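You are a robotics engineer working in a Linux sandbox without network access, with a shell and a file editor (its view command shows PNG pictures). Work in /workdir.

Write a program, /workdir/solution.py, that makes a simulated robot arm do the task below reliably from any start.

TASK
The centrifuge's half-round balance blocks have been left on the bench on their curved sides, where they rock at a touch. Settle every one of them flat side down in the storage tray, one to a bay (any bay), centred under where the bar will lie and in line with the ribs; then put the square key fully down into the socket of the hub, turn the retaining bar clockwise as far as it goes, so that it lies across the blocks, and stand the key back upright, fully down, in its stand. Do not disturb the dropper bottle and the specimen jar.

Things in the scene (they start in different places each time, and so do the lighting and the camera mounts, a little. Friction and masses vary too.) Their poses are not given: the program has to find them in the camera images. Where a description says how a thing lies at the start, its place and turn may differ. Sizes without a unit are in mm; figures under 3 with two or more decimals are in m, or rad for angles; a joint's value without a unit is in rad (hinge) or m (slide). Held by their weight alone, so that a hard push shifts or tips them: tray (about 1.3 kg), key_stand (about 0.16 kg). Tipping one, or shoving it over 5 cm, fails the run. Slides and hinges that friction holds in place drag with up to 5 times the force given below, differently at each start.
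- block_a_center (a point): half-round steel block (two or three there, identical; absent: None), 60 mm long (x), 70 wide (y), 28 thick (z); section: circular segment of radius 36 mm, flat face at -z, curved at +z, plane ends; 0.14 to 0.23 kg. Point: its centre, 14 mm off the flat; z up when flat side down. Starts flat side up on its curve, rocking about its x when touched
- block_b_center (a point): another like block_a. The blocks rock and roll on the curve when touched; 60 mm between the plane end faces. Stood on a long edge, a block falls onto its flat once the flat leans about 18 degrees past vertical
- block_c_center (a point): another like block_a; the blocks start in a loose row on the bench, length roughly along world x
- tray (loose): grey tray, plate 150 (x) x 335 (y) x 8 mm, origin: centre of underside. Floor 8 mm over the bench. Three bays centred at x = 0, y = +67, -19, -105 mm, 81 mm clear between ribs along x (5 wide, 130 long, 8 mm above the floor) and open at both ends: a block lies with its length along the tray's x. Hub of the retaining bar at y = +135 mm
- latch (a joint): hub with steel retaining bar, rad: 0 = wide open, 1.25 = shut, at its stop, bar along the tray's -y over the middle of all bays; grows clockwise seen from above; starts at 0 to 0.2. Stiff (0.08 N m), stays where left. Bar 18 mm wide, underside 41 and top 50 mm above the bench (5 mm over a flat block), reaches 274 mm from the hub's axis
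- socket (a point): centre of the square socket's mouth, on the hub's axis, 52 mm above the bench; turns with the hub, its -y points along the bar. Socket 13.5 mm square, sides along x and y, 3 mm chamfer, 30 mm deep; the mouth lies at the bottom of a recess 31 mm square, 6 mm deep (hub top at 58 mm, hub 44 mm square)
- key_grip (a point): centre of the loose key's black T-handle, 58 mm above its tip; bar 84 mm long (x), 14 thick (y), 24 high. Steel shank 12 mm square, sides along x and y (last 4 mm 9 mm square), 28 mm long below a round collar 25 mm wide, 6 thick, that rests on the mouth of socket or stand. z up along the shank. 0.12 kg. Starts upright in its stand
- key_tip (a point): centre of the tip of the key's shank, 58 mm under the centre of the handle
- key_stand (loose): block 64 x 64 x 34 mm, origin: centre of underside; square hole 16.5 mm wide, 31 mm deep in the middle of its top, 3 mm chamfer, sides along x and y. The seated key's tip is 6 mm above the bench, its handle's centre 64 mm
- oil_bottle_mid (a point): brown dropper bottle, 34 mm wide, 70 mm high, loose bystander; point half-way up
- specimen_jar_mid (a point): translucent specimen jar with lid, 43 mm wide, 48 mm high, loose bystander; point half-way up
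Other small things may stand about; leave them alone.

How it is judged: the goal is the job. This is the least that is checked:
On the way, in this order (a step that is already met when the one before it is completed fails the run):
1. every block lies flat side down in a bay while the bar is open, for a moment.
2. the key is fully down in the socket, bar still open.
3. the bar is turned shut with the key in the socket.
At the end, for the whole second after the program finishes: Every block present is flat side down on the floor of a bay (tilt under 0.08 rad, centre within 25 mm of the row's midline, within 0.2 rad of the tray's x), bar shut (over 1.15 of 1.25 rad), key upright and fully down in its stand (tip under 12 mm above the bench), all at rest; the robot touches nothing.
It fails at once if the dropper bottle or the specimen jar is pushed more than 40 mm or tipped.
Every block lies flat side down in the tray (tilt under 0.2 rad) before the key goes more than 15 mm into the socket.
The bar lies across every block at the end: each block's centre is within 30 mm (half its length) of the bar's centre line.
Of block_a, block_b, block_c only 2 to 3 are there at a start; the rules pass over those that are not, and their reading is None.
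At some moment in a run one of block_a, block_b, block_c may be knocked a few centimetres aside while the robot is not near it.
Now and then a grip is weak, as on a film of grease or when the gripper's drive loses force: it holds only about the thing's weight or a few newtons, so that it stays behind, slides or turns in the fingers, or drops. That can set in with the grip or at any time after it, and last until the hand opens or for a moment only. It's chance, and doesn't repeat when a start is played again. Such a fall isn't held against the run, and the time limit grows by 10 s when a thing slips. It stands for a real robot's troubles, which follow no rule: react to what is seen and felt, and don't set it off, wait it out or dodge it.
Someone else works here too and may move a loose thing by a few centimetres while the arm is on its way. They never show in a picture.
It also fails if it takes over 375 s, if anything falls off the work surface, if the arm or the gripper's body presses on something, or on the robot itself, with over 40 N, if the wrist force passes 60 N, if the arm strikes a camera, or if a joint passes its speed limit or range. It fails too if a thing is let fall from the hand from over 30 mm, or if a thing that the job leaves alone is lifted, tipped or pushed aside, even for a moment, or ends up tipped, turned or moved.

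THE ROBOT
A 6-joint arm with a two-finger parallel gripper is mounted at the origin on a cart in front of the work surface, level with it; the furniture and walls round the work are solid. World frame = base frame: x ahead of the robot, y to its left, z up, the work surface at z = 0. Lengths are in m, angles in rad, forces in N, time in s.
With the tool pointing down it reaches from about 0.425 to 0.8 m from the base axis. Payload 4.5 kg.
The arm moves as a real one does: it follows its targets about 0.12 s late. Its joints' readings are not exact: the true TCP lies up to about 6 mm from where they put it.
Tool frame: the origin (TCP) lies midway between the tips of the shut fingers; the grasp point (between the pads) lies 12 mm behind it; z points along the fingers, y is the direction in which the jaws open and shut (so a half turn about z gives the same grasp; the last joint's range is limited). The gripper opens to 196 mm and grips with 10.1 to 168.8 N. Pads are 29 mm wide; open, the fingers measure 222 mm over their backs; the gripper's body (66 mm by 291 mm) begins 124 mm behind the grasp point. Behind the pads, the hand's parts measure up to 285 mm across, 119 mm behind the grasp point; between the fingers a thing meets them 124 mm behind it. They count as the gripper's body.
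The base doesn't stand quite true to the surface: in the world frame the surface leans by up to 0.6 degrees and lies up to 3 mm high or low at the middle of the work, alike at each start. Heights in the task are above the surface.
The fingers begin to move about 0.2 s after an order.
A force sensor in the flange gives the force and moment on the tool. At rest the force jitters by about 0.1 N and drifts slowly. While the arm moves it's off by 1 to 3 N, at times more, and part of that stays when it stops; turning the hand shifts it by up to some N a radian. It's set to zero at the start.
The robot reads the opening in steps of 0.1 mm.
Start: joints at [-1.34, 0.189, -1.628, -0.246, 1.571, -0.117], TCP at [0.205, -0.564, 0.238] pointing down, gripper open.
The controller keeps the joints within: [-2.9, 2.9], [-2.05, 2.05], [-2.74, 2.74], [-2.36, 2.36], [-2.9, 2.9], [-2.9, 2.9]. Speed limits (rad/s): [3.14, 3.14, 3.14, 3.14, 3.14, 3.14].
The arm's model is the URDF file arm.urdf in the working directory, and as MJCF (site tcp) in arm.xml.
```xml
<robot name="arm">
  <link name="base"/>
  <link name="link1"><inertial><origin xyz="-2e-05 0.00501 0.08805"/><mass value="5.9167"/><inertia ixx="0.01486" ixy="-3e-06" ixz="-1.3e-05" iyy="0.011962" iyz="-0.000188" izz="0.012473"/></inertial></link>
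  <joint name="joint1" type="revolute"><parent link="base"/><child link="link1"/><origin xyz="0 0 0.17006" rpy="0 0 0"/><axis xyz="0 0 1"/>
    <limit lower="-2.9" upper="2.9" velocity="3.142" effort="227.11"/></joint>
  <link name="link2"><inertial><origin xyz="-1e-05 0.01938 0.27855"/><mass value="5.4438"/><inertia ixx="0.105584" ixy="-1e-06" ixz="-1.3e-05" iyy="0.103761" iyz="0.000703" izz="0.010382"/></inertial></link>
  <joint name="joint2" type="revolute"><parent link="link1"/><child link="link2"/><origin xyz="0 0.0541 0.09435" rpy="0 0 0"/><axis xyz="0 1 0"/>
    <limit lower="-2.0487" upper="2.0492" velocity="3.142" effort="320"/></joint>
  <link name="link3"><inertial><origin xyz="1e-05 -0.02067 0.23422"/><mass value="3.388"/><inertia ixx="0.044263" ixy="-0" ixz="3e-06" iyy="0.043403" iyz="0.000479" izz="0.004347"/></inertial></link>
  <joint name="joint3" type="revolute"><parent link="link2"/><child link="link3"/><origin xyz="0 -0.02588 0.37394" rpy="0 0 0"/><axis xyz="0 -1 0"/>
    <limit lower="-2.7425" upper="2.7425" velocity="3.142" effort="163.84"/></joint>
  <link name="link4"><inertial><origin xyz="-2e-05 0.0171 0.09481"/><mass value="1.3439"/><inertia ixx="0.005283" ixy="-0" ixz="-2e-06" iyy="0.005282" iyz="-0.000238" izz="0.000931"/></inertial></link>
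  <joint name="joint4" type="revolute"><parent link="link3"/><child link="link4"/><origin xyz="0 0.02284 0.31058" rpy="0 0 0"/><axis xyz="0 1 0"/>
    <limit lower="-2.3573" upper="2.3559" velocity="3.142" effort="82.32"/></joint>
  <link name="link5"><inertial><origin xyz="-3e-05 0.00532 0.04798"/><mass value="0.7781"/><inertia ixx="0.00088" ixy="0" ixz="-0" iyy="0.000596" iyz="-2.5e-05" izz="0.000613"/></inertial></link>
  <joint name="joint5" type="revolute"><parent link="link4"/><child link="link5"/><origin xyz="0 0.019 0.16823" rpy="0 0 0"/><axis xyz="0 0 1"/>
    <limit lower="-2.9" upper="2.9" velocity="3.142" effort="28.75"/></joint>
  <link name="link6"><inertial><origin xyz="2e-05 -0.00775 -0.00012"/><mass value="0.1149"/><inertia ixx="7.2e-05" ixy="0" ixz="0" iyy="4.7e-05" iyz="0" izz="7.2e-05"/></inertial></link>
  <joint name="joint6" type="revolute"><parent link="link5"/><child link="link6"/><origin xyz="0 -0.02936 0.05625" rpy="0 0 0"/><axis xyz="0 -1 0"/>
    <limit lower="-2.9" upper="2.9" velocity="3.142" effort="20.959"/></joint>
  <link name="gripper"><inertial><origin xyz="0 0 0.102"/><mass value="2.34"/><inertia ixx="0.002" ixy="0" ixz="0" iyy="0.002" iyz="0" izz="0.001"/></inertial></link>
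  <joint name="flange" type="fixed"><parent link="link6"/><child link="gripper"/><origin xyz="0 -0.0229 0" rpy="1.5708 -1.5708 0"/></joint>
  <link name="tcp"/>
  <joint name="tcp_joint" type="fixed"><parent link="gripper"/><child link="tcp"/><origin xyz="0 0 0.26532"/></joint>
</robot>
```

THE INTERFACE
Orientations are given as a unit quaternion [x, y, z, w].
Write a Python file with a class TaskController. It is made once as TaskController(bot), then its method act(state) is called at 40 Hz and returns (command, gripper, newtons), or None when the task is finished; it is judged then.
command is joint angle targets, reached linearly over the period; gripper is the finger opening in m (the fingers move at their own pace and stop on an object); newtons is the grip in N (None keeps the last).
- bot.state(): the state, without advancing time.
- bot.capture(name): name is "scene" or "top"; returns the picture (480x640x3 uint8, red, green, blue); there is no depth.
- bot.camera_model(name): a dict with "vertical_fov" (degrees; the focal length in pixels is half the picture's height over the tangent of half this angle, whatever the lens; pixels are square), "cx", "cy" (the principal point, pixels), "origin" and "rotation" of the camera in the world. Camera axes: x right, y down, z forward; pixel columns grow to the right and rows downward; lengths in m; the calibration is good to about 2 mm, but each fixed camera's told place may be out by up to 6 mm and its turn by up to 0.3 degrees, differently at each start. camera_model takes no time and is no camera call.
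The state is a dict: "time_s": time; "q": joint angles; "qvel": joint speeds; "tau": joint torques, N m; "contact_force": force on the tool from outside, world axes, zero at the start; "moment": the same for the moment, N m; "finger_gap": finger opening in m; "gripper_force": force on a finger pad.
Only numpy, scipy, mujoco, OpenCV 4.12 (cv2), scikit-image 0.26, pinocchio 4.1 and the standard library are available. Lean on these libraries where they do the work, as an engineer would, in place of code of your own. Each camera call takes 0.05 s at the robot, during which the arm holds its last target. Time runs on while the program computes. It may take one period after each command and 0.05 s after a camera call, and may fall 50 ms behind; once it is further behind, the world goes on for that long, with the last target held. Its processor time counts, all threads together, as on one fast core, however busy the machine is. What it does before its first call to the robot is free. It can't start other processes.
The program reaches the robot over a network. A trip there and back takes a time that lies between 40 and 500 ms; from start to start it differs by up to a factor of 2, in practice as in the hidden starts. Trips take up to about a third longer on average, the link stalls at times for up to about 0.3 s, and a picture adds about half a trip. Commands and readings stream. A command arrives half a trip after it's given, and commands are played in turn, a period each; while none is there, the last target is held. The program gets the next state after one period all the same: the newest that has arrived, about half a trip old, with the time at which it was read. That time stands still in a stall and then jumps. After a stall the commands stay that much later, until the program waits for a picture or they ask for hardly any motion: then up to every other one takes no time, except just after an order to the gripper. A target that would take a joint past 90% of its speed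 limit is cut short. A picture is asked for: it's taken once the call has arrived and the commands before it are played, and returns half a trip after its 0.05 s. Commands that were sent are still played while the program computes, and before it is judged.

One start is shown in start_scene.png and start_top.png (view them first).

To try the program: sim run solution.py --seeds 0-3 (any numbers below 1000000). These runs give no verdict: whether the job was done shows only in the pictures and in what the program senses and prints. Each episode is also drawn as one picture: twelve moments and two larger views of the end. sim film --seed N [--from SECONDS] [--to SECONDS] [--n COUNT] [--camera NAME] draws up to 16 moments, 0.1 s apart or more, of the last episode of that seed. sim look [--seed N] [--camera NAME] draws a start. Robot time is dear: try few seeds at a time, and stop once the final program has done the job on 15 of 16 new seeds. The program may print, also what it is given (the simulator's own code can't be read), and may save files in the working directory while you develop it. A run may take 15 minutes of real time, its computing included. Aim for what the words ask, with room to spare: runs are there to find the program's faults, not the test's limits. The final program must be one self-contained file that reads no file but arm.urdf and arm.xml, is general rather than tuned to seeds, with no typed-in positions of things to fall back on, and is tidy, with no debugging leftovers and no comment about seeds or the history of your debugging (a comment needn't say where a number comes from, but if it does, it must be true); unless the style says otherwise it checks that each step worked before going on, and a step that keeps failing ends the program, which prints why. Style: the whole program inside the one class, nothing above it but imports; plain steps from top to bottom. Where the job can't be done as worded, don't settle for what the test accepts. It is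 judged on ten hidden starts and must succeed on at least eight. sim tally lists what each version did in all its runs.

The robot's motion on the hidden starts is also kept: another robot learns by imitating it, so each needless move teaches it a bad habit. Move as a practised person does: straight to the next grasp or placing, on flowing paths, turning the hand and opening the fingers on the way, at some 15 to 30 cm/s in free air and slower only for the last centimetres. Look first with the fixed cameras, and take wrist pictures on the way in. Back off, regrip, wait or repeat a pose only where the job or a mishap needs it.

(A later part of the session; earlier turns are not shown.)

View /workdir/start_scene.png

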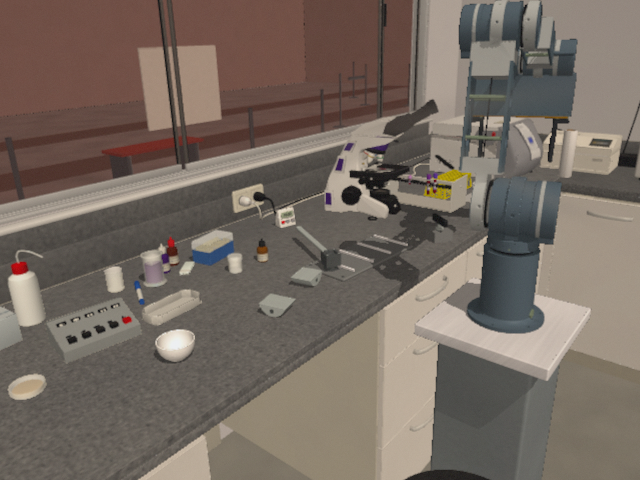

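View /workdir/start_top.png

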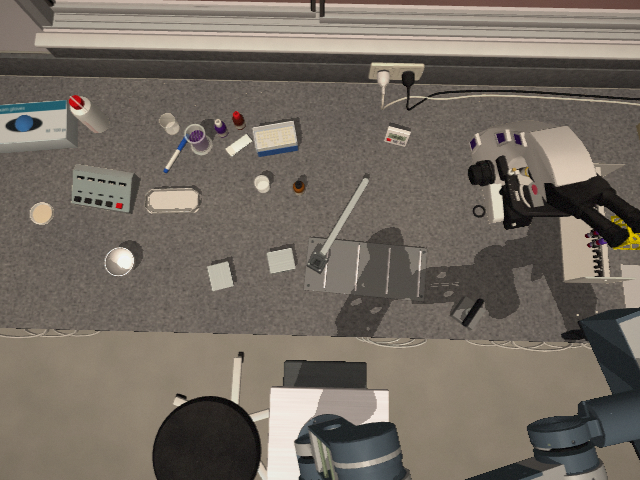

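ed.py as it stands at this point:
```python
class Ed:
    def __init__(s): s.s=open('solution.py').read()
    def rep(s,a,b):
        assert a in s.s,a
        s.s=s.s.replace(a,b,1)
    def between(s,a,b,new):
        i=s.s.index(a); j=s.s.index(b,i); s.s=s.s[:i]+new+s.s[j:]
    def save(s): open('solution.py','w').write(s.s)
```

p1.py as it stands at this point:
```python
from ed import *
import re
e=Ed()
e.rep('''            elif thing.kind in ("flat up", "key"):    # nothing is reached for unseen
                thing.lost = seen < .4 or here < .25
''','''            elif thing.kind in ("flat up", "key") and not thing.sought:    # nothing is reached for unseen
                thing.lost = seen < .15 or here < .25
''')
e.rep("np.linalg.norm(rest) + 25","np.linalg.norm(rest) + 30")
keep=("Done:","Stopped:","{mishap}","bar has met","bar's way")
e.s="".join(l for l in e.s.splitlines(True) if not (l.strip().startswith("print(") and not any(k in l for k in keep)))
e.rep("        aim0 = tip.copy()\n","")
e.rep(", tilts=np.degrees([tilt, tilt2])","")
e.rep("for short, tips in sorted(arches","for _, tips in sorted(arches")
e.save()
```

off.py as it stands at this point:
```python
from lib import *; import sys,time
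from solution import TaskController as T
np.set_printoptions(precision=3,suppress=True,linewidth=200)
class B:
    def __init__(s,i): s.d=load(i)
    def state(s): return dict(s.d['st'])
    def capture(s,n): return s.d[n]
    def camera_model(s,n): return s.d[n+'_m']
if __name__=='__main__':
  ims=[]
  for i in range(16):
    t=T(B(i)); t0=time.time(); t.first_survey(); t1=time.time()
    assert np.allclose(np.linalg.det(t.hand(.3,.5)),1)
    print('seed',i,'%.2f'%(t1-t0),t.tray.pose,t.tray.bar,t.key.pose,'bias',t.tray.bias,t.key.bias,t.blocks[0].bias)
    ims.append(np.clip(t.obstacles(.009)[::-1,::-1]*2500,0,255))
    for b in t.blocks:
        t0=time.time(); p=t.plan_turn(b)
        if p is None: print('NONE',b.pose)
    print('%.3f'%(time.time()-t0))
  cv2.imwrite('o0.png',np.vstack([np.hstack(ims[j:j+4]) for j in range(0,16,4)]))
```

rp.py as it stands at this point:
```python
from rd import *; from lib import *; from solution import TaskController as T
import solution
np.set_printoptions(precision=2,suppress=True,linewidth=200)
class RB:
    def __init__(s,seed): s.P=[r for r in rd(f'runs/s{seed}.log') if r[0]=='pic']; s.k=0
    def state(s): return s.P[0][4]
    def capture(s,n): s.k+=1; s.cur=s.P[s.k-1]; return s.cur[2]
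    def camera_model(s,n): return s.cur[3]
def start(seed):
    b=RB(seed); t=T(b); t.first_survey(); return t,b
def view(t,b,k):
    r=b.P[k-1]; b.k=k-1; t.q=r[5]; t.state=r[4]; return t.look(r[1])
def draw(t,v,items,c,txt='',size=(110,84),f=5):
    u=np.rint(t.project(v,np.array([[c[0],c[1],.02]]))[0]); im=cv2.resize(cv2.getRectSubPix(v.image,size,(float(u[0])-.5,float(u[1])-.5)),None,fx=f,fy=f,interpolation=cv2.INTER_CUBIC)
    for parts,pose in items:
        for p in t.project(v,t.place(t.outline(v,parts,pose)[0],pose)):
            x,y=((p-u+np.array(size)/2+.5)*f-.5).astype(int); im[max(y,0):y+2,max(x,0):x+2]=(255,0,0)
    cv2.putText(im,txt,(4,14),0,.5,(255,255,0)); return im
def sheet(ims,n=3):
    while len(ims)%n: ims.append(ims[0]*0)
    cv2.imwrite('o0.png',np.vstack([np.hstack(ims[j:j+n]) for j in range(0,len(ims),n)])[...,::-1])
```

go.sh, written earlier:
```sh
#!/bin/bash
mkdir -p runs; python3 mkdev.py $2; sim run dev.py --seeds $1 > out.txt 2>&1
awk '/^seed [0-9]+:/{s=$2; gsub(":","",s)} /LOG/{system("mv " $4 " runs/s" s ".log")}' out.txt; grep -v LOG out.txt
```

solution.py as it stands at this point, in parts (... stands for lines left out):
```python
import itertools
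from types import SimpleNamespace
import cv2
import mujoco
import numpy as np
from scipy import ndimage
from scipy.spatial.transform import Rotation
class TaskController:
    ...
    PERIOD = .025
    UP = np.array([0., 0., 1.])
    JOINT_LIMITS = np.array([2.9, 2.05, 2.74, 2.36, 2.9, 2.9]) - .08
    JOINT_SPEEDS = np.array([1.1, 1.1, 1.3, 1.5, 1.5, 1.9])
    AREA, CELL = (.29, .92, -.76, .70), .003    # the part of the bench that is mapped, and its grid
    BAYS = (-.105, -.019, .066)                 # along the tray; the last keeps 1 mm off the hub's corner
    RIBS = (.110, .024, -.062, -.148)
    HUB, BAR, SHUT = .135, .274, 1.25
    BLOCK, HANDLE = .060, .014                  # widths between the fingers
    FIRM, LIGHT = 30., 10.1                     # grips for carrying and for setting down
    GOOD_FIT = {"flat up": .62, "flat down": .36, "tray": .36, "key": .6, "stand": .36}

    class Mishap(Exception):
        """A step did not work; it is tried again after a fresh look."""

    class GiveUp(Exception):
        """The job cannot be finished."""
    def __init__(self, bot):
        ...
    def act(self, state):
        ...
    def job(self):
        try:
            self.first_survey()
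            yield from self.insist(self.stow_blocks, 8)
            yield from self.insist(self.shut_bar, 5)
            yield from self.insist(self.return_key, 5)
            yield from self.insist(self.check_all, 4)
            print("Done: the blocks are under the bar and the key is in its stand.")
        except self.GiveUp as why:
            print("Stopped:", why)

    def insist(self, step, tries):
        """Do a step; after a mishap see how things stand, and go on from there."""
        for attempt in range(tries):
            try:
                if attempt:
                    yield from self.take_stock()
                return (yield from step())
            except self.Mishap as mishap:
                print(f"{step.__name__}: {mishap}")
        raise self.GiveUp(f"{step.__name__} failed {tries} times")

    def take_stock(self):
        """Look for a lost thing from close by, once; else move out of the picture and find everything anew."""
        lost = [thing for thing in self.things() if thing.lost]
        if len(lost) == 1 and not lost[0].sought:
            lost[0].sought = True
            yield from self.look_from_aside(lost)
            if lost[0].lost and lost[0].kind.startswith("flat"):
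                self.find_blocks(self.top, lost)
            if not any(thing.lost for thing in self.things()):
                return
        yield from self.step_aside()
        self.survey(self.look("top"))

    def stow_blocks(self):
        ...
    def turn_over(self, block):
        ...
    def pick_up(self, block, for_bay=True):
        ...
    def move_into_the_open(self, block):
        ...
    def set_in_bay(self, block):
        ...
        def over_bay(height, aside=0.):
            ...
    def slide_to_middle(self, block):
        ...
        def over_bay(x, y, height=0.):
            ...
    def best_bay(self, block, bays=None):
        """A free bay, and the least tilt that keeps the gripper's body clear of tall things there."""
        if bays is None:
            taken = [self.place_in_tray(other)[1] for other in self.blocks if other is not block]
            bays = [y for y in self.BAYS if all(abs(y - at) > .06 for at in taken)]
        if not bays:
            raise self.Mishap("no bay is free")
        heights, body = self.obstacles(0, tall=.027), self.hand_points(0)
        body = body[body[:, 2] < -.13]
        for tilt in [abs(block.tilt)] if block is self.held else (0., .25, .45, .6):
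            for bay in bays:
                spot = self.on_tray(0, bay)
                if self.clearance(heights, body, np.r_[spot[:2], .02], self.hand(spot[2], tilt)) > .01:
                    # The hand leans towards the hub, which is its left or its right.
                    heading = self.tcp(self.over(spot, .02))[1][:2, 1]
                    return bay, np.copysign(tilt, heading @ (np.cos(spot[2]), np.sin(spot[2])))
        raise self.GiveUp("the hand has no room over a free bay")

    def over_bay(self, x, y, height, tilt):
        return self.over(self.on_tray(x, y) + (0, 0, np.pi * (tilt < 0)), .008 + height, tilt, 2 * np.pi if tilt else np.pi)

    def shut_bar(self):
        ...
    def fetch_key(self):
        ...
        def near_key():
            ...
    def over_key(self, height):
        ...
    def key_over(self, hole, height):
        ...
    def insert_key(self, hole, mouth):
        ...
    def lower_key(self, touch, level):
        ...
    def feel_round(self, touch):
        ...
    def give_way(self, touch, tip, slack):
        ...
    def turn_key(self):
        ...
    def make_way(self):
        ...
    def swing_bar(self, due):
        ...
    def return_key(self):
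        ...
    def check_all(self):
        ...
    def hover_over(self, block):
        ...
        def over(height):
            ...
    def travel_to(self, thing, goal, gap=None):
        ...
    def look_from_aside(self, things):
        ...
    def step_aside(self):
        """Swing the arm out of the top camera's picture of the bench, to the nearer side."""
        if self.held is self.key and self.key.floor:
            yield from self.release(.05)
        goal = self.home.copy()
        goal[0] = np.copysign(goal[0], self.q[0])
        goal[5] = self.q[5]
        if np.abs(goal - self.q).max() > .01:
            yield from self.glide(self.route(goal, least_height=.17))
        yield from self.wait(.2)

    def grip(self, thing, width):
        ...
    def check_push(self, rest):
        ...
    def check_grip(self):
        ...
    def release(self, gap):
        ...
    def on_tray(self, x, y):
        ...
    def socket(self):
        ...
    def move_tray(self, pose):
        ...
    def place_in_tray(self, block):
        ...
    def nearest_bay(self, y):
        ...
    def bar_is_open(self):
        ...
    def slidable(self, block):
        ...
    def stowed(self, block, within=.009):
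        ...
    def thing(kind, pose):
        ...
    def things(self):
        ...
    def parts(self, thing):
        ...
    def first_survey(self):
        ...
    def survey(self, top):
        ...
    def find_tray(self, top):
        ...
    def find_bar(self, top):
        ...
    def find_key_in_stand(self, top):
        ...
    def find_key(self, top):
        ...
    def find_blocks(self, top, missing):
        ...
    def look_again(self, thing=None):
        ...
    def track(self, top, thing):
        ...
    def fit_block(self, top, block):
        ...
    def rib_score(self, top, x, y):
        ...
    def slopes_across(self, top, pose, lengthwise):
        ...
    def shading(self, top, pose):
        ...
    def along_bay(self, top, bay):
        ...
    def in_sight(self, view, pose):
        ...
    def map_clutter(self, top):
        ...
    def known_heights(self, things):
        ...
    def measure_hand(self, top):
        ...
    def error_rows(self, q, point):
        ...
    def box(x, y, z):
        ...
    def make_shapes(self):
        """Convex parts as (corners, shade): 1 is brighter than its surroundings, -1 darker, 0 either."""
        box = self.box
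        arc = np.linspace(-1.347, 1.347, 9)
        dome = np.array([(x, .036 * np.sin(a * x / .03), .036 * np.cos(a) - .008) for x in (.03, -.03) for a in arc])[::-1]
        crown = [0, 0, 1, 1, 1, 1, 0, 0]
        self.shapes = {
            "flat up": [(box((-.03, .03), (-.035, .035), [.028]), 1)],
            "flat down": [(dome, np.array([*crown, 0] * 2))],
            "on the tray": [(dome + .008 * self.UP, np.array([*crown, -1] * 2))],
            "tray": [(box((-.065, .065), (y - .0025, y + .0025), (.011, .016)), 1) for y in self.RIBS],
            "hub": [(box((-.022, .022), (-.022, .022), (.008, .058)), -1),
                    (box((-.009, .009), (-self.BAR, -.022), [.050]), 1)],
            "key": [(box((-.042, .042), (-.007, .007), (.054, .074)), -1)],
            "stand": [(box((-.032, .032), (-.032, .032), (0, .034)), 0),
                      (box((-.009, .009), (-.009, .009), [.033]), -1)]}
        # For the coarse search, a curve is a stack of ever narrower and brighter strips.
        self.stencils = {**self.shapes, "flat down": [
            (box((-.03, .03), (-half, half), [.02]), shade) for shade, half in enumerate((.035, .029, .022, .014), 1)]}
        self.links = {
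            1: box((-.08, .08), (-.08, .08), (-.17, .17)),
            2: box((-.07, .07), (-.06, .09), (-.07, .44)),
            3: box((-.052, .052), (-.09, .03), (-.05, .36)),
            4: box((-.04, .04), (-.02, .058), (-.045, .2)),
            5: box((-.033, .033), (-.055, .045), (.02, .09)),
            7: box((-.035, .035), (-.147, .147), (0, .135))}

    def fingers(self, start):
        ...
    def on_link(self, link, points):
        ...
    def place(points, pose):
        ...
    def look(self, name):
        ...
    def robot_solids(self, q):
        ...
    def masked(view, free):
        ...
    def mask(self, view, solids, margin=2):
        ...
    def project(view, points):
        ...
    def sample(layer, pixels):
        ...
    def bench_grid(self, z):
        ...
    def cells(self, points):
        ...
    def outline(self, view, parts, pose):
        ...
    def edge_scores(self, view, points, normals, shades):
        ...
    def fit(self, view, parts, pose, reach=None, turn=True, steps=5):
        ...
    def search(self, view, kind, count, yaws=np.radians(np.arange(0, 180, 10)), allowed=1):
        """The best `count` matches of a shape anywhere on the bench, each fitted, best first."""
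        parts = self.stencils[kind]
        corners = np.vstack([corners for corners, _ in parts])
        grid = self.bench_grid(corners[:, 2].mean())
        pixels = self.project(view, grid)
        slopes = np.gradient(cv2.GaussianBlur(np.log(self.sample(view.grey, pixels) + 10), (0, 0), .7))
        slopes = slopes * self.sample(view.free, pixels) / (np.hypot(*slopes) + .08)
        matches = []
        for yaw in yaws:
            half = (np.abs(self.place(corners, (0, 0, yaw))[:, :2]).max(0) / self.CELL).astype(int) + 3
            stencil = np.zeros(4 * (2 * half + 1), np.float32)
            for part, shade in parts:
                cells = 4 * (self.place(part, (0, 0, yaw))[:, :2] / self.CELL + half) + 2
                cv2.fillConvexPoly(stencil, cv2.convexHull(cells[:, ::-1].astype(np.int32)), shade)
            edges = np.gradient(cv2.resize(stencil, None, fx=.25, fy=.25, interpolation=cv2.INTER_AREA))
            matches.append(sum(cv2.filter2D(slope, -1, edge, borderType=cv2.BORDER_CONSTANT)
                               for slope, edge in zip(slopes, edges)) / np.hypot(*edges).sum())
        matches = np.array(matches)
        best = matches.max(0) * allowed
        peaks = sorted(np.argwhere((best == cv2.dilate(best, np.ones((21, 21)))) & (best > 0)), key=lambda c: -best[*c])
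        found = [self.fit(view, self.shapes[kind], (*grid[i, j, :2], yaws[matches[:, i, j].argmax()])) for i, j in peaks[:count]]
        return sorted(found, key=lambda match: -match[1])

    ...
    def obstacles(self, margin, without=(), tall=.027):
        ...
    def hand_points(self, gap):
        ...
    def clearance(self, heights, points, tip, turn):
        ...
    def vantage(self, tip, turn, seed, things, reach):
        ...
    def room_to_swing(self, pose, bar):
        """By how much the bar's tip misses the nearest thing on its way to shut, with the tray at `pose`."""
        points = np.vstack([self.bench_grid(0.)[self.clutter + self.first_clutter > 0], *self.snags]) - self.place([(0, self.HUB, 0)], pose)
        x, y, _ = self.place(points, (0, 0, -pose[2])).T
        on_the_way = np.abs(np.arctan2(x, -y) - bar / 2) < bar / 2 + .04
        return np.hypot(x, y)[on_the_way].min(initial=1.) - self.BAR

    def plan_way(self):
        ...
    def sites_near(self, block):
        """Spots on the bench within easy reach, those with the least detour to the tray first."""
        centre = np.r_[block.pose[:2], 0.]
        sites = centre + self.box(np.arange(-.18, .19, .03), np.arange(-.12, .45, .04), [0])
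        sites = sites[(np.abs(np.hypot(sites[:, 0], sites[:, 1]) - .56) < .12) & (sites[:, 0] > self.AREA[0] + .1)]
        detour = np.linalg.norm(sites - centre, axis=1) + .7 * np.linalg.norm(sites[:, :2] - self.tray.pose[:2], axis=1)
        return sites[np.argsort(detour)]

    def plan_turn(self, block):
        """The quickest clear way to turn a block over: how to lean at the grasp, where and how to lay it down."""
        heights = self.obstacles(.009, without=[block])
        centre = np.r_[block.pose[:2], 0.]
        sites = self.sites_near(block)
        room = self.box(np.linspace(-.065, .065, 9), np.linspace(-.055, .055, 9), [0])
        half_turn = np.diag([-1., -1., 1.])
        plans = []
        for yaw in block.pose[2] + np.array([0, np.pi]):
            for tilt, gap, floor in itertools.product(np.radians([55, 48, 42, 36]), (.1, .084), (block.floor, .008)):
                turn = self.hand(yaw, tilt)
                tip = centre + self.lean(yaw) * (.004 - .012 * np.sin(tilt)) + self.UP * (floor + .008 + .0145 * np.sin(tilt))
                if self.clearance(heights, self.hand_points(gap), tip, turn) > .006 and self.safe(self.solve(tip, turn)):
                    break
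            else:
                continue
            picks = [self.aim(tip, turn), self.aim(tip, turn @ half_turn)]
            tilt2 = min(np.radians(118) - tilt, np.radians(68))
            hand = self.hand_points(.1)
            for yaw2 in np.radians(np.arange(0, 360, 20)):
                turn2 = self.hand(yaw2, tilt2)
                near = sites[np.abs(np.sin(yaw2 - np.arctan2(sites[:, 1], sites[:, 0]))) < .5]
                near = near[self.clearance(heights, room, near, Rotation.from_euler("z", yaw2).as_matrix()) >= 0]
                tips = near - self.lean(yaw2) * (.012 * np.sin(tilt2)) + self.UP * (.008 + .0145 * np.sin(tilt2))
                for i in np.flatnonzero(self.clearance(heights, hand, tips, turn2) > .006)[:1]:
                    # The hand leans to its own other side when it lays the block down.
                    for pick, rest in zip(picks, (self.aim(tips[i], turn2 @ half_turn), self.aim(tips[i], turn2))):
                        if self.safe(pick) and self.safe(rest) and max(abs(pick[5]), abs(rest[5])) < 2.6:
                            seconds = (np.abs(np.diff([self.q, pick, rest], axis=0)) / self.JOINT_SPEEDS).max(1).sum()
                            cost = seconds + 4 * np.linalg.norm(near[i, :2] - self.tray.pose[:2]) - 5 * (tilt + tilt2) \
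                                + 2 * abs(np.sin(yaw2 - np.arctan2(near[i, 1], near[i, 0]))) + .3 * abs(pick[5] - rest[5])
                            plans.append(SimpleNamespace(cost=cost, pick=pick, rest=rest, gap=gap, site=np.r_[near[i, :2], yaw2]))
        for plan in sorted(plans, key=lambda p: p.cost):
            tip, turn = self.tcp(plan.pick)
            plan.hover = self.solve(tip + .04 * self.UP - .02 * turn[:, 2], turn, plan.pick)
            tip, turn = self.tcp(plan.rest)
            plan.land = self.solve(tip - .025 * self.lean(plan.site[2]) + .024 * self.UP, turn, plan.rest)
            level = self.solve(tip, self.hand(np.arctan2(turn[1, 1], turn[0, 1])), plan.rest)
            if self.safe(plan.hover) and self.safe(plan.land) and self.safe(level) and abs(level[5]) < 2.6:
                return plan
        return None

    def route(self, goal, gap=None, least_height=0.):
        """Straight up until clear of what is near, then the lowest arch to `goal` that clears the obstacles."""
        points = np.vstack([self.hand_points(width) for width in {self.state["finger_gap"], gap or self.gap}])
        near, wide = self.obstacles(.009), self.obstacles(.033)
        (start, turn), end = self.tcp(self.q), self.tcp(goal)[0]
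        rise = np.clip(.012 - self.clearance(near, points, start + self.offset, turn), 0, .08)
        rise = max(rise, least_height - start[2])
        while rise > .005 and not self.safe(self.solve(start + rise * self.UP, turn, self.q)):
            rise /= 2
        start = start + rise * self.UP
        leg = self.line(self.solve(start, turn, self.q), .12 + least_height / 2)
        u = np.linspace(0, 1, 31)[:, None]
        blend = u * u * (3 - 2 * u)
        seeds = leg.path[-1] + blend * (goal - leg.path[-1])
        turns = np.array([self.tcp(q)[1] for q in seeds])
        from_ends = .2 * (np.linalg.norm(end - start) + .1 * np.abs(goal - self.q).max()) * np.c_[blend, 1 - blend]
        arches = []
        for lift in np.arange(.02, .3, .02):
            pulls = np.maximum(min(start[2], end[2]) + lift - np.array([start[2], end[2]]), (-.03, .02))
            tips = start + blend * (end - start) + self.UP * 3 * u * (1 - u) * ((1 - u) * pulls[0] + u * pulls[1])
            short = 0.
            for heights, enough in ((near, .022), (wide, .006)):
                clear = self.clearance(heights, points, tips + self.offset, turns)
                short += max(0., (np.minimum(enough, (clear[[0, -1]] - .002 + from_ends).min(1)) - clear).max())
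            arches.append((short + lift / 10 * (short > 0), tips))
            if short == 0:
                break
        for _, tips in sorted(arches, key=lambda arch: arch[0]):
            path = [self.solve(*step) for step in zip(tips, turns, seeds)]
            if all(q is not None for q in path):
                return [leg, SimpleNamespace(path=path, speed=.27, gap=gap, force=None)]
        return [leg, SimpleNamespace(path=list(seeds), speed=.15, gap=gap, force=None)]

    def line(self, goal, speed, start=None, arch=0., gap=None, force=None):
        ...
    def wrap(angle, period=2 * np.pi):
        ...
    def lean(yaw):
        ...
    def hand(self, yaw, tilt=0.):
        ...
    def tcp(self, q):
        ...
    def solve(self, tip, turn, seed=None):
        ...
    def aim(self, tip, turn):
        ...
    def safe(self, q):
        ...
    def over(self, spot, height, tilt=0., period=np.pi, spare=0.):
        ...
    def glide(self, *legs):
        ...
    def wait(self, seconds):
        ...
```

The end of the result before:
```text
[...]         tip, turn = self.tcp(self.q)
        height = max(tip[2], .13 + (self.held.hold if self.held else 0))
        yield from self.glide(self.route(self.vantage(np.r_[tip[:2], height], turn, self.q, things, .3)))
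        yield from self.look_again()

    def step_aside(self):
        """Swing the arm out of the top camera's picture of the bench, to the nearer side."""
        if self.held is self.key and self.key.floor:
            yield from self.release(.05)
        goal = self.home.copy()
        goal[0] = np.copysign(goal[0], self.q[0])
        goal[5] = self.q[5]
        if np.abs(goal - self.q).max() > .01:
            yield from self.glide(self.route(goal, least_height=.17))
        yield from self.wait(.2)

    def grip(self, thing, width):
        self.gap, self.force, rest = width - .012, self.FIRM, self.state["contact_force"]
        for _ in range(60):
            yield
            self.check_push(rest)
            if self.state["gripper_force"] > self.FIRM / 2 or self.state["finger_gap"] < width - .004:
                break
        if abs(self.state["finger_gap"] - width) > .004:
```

```bash
cd /workdir && grep -h "track stand" out.txt; cat > p1.py <<'E'
from ed import *
e=Ed()
e.rep('''            yield from self.insist(self.stow_blocks, 8)
            yield from self.insist(self.shut_bar, 5)
            yield from self.insist(self.return_key, 5)
            yield from self.insist(self.check_all, 4)
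''','''            yield from self.insist(self.stow_blocks)
            yield from self.insist(self.shut_bar)
            yield from self.insist(self.return_key)
            yield from self.insist(self.check_all)
''')
e.rep("except self.GiveUp as why:","except (self.GiveUp, self.Mishap) as why:")
e.rep("def insist(self, step, tries):","def insist(self, step, tries=8):")
e.rep('''        if self.held is self.key and self.key.floor:
            yield from self.release(.05)
        goal = self.home''','''        goal = self.home''')
e.rep('''find everything anew."""
        lost =''','''find everything anew."""
        if self.held is self.key and self.key.floor:
            yield from self.release(.05)
        lost =''')
e.rep('''        return self.over(self.on_tray(x, y) + (0, 0, np.pi * (tilt < 0)), .008 + height, tilt, 2 * np.pi if tilt else np.pi)
''','''        spot = self.on_tray(x, y) + (0, 0, np.pi * (tilt < 0))
        return self.over(spot, .008 + height, tilt, period=2 * np.pi if tilt else np.pi)
''')
e.rep('''        dome = np.array([(x, .036 * np.sin(a * x / .03), .036 * np.cos(a) - .008) for x in (.03, -.03) for a in arc])[::-1]
''','''        dome = np.array([(x, -.036 * np.sin(a * x / .03), .036 * np.cos(a) - .008) for x in (-.03, .03) for a in arc])
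''')
e.rep('''        peaks = sorted(np.argwhere((best == cv2.dilate(best, np.ones((21, 21)))) & (best > 0)), key=lambda c: -best[*c])
        found = [self.fit(view, self.shapes[kind], (*grid[i, j, :2], yaws[matches[:, i, j].argmax()])) for i, j in peaks[:count]]
''','''        peaks = np.argwhere((best == cv2.dilate(best, np.ones((21, 21)))) & (best > 0))
        found = [self.fit(view, self.shapes[kind], (*grid[i, j, :2], yaws[matches[:, i, j].argmax()]))
                 for i, j in sorted(peaks, key=lambda cell: -best[tuple(cell)])[:count]]
''')
e.rep('''        points = np.vstack([self.bench_grid(0.)[self.clutter + self.first_clutter > 0], *self.snags]) - self.place([(0, self.HUB, 0)], pose)
        x, y, _ = self.place(points, (0, 0, -pose[2])).T
''','''        points = np.vstack([self.bench_grid(0.)[self.clutter + self.first_clutter > 0], *self.snags])
        x, y, _ = self.place(points - self.place([(0, self.HUB, 0)], pose), (0, 0, -pose[2])).T
''')
e.between("    def plan_turn(self","    def route(",'''    def plan_turn(self, block):
        """The quickest clear way to turn a block over: how to lean at the grasp, where and how to lay it down."""
        heights, sites = self.obstacles(.009, without=[block]), self.sites_near(block)
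        half_turn = np.diag([-1., -1., 1.])
        plans = []
        for tilt, gap, tip, turn in self.leaning_grasps(block, heights):
            picks = [self.aim(tip, turn), self.aim(tip, turn @ half_turn)]
            lean = min(np.radians(118) - tilt, np.radians(68))
            for site, end, end_turn in self.resting_places(sites, heights, lean):
                detour = 4 * np.hypot(*(site - self.tray.pose)[:2])
                askew = 2 * abs(np.sin(site[2] - np.arctan2(site[1], site[0])))
                # The hand leans to its own other side when it lays the block down.
                for pick, rest in zip(picks, (self.aim(end, end_turn @ half_turn), self.aim(end, end_turn))):
                    if self.safe(pick) and self.safe(rest) and max(abs(pick[5]), abs(rest[5])) < 2.6:
                        seconds = (np.abs(np.diff([self.q, pick, rest], axis=0)) / self.JOINT_SPEEDS).max(1).sum()
                        cost = seconds + detour + askew + .3 * abs(pick[5] - rest[5]) - 5 * (tilt + lean)
                        plans.append(SimpleNamespace(cost=cost, pick=pick, rest=rest, gap=gap, site=site))
        for plan in sorted(plans, key=lambda p: p.cost):
            tip, turn = self.tcp(plan.pick)
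            plan.hover = self.solve(tip + .04 * self.UP - .02 * turn[:, 2], turn, plan.pick)
            tip, turn = self.tcp(plan.rest)
            plan.land = self.solve(tip - .025 * self.lean(plan.site[2]) + .024 * self.UP, turn, plan.rest)
            level = self.solve(tip, self.hand(np.arctan2(turn[1, 1], turn[0, 1])), plan.rest)
            if self.safe(plan.hover) and self.safe(plan.land) and self.safe(level) and abs(level[5]) < 2.6:
                return plan
        return None

    def leaning_grasps(self, block, heights):
        """For either side of a block, the clear grasp that leans furthest: (tilt, opening, tip, turn)."""
        choices = list(itertools.product(np.radians([55, 48, 42, 36]), (.1, .084), (block.floor, .008)))
        for yaw in block.pose[2] + np.array([0, np.pi]):
            for tilt, gap, floor in choices:
                turn = self.hand(yaw, tilt)
                tip = np.r_[block.pose[:2], floor + .008 + .0145 * np.sin(tilt)]
                tip += self.lean(yaw) * (.004 - .012 * np.sin(tilt))
                if self.clearance(heights, self.hand_points(gap), tip, turn) > .006 and self.safe(self.solve(tip, turn)):
                    yield tilt, gap, tip, turn
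                    break

    def resting_places(self, sites, heights, tilt):
        """For each heading, the first site with room for the block and the leaning hand: (site, tip, turn)."""
        room, hand = self.box(np.linspace(-.065, .065, 9), np.linspace(-.055, .055, 9), [0]), self.hand_points(.1)
        for yaw in np.radians(np.arange(0, 360, 20)):
            turn = self.hand(yaw, tilt)
            near = sites[np.abs(np.sin(yaw - np.arctan2(sites[:, 1], sites[:, 0]))) < .5]
            near = near[self.clearance(heights, room, near, Rotation.from_euler("z", yaw).as_matrix()) >= 0]
            tips = near - self.lean(yaw) * (.012 * np.sin(tilt)) + self.UP * (.008 + .0145 * np.sin(tilt))
            for i in np.flatnonzero(self.clearance(heights, hand, tips, turn) > .006)[:1]:
                yield np.r_[near[i, :2], yaw], tips[i], turn

''')
e.rep("                if self.clearance(heights, self.hand_points(gap), tip, turn) > .006 and self.safe(self.solve(tip, turn)):","                clear = self.clearance(heights, self.hand_points(gap), tip, turn) > .006\n                if clear and self.safe(self.solve(tip, turn)):")
e.rep("self.obstacles(0, tall=.027)","self.obstacles(0)")
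e.save()
E
python3 p1.py; awk 'length>120{print FILENAME": "FNR": "length}' solution.py; python3 - <<'E'
from off import *
import debug_version as D
D.print=lambda *a:None
for i in range(0,16,3):
    a,b=T(B(i)),D.TaskController(B(i)); a.first_survey(); b.first_survey()
    print(np.abs(a.shapes['flat down'][0][0]-b.shapes['flat down'][0][0]).max(),[ (None if a.plan_turn(x) is None else np.abs(a.plan_turn(x).rest-b.plan_turn(y).rest).max()) for x,y in zip(a.blocks,b.blocks)])
E
```

```text
    56.7 p15    track stand [-0.5383  1.9513 22.0971] 0.58 1.00
    38.3 p11    track stand [ 2.0152 -0.5892 33.1456] 0.43 0.84
3.469446951953614e-18 [np.float64(0.0), np.float64(0.0)]
3.469446951953614e-18 [np.float64(0.0), np.float64(0.0)]
3.469446951953614e-18 [np.float64(0.0), None]
3.469446951953614e-18 [np.float64(0.0), np.float64(0.0), np.float64(0.0)]
3.469446951953614e-18 [np.float64(0.0), np.float64(0.0), np.float64(0.0)]
3.469446951953614e-18 [np.float64(0.0), np.float64(0.0)]
```

```bash
cd /workdir && cat > t8.py <<'E'
from rp import *
for seed in (0,2,3,4,5,6,7,8,9,10,12,13,14):
    t,b=start(seed); out=[]
    for k in range(len(b.P)-8,len(b.P)+1):
        if b.P[k-1][1]!='top' or b.P[k-1][4]['finger_gap']>.02: continue
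        top=view(t,b,k)
        p,s,seen=t.fit(top,t.parts(t.stand),t.stand.pose,(.04,.04))
        f=t.fit(top,t.parts(t.stand),t.stand.pose+(0,-.09,0),(.04,.04))
        out.append('%s %.2f seen %.2f false %.2f'%((p-t.stand.pose)*1e3,s,seen,f[1]))
    print(seed,out)
E
python3 t8.py
```

```text
0 ['[ 2.47  0.67 38.67] 0.48 seen 1.00 false 0.20', '[0. 0. 0.] 0.00 seen 0.00 false 0.00']
2 ['[ 0.   0.5 22.1] 0.53 seen 0.38 false 0.31', '[ 1.75 -0.5  27.62] 0.57 seen 0.50 false 0.00']
3 ['[0.5  0.5  5.52] 0.61 seen 1.00 false 0.24', '[ 1.84 -6.19  5.52] 0.55 seen 0.26 false 0.00']
4 ['[0. 0. 0.] 0.00 seen 0.00 false 0.00', '[0. 0. 0.] 0.00 seen 0.00 false 0.25']
5 ['[ -1.54  -2.64 -11.05] 0.62 seen 1.00 false 0.23', '[-0.25  1.25 33.15] 0.58 seen 0.35 false 0.00']
6 ['[0. 0. 0.] 0.00 seen 0.00 false 0.18', '[0. 0. 0.] 0.00 seen 0.00 false 0.16']
7 ['[ 0.    0.25 22.8 ] 0.48 seen 0.23 false 0.18', '[0. 0. 0.] 0.00 seen 0.00 false 0.00']
8 ['[0.25 1.   5.52] 0.62 seen 0.93 false 0.22', '[-11.77  11.02   5.52] 0.60 seen 0.34 false 0.00']
9 ['[0. 0. 0.] 0.00 seen 0.00 false 0.16', '[  0.49  -2.97 -11.05] 0.51 seen 0.23 false 0.00']
10 ['[0. 0. 0.] 0.00 seen 0.00 false 0.14', '[-11.95   1.21 -16.57] 0.49 seen 0.15 false 0.00']
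12 ['[-0.54  1.95 22.1 ] 0.58 seen 1.00 false 0.26', '[0. 0. 0.] 0.00 seen 0.00 false 0.00']
13 ['[0. 0. 0.] 0.00 seen 0.00 false 0.14', '[0. 0. 0.] 0.00 seen 0.00 false 0.00']
14 ['[ 2.02 -0.59 33.15] 0.42 seen 0.81 false 0.22', '[0. 0. 0.] 0.00 seen 0.00 false 0.00']
```

```bash
cd /workdir && sed -i 's/"key": .6, "stand": .36}/"key": .6, "stand": .33}/' solution.py && cat > x2.py <<'E'

class TaskController(TaskController):
    fake=True; n=0
    def stowed(s,b,within=.009):
        return getattr(b,'done',False) if s.fake else Base.stowed(s,b,within)
    def set_in_bay(s,b):
        if not s.fake:
            yield from Base.set_in_bay(s,b); return
        dx,dy=((0,.013),(-.064,0))[s.n]; s.n+=1
        o=s.over_bay; s.over_bay=lambda x,y,h,t:o(x+dx,y+dy,h+.005*(dy>0),t)
        yield from Base.set_in_bay(s,b); del s.over_bay; b.done=True; b.pose=s.on_tray(dx,s.place_in_tray(b)[1])
    def check_all(s):
        if s.fake:
            s.fake=False
            b=min(s.blocks,key=lambda b:s.place_in_tray(b)[0]); x,y,_=s.place_in_tray(b); print('edge block',x,y)
            a=s.over_bay(x,y,.07,0)
            yield from s.glide(s.route(a,gap=.072),s.line(s.over_bay(x,y,.011,0),.06,a))
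            yield from s.grip(b,.06)
            a=s.over_bay(x,y,.02,0); c=s.over_bay(-.115,y,.02,0)
            yield from s.glide(s.line(a,.05),s.line(c,.1,a),s.line(s.over_bay(-.115,y,.003,0),.03,c,force=10.1))
            yield from s.release(.075); b.pose=s.on_tray(0,y)
            yield from s.glide(s.line(s.over_bay(-.115,y,.1,0),.1)); print('injected')
        yield from Base.check_all(s)
    def slide_to_middle(s,b):
        print('slide',np.array(s.place_in_tray(b))); yield from Base.slide_to_middle(s,b)
E
./go.sh 3 x2.py
```

```text
seed 3: stopped at 59.50 s: the force at the wrist passed 60 N (59.5 s, 0.75 s of it while the program computed)
  peaks (forces smoothed over 0.04 s; joint_speed as a share of its limit): {'wrist_N': 63.14, 'joint_speed': 0.6}; upsets: ['tray was moved 25 mm at 3.3 s', 'block_c knocked at 34.5 s']
  printed:
    57.0 p14 edge block -0.05999999999999993 -0.01899999999999998
seed 3 drawn, picture: /workdir/pics/film_64_3.png
1 run
```

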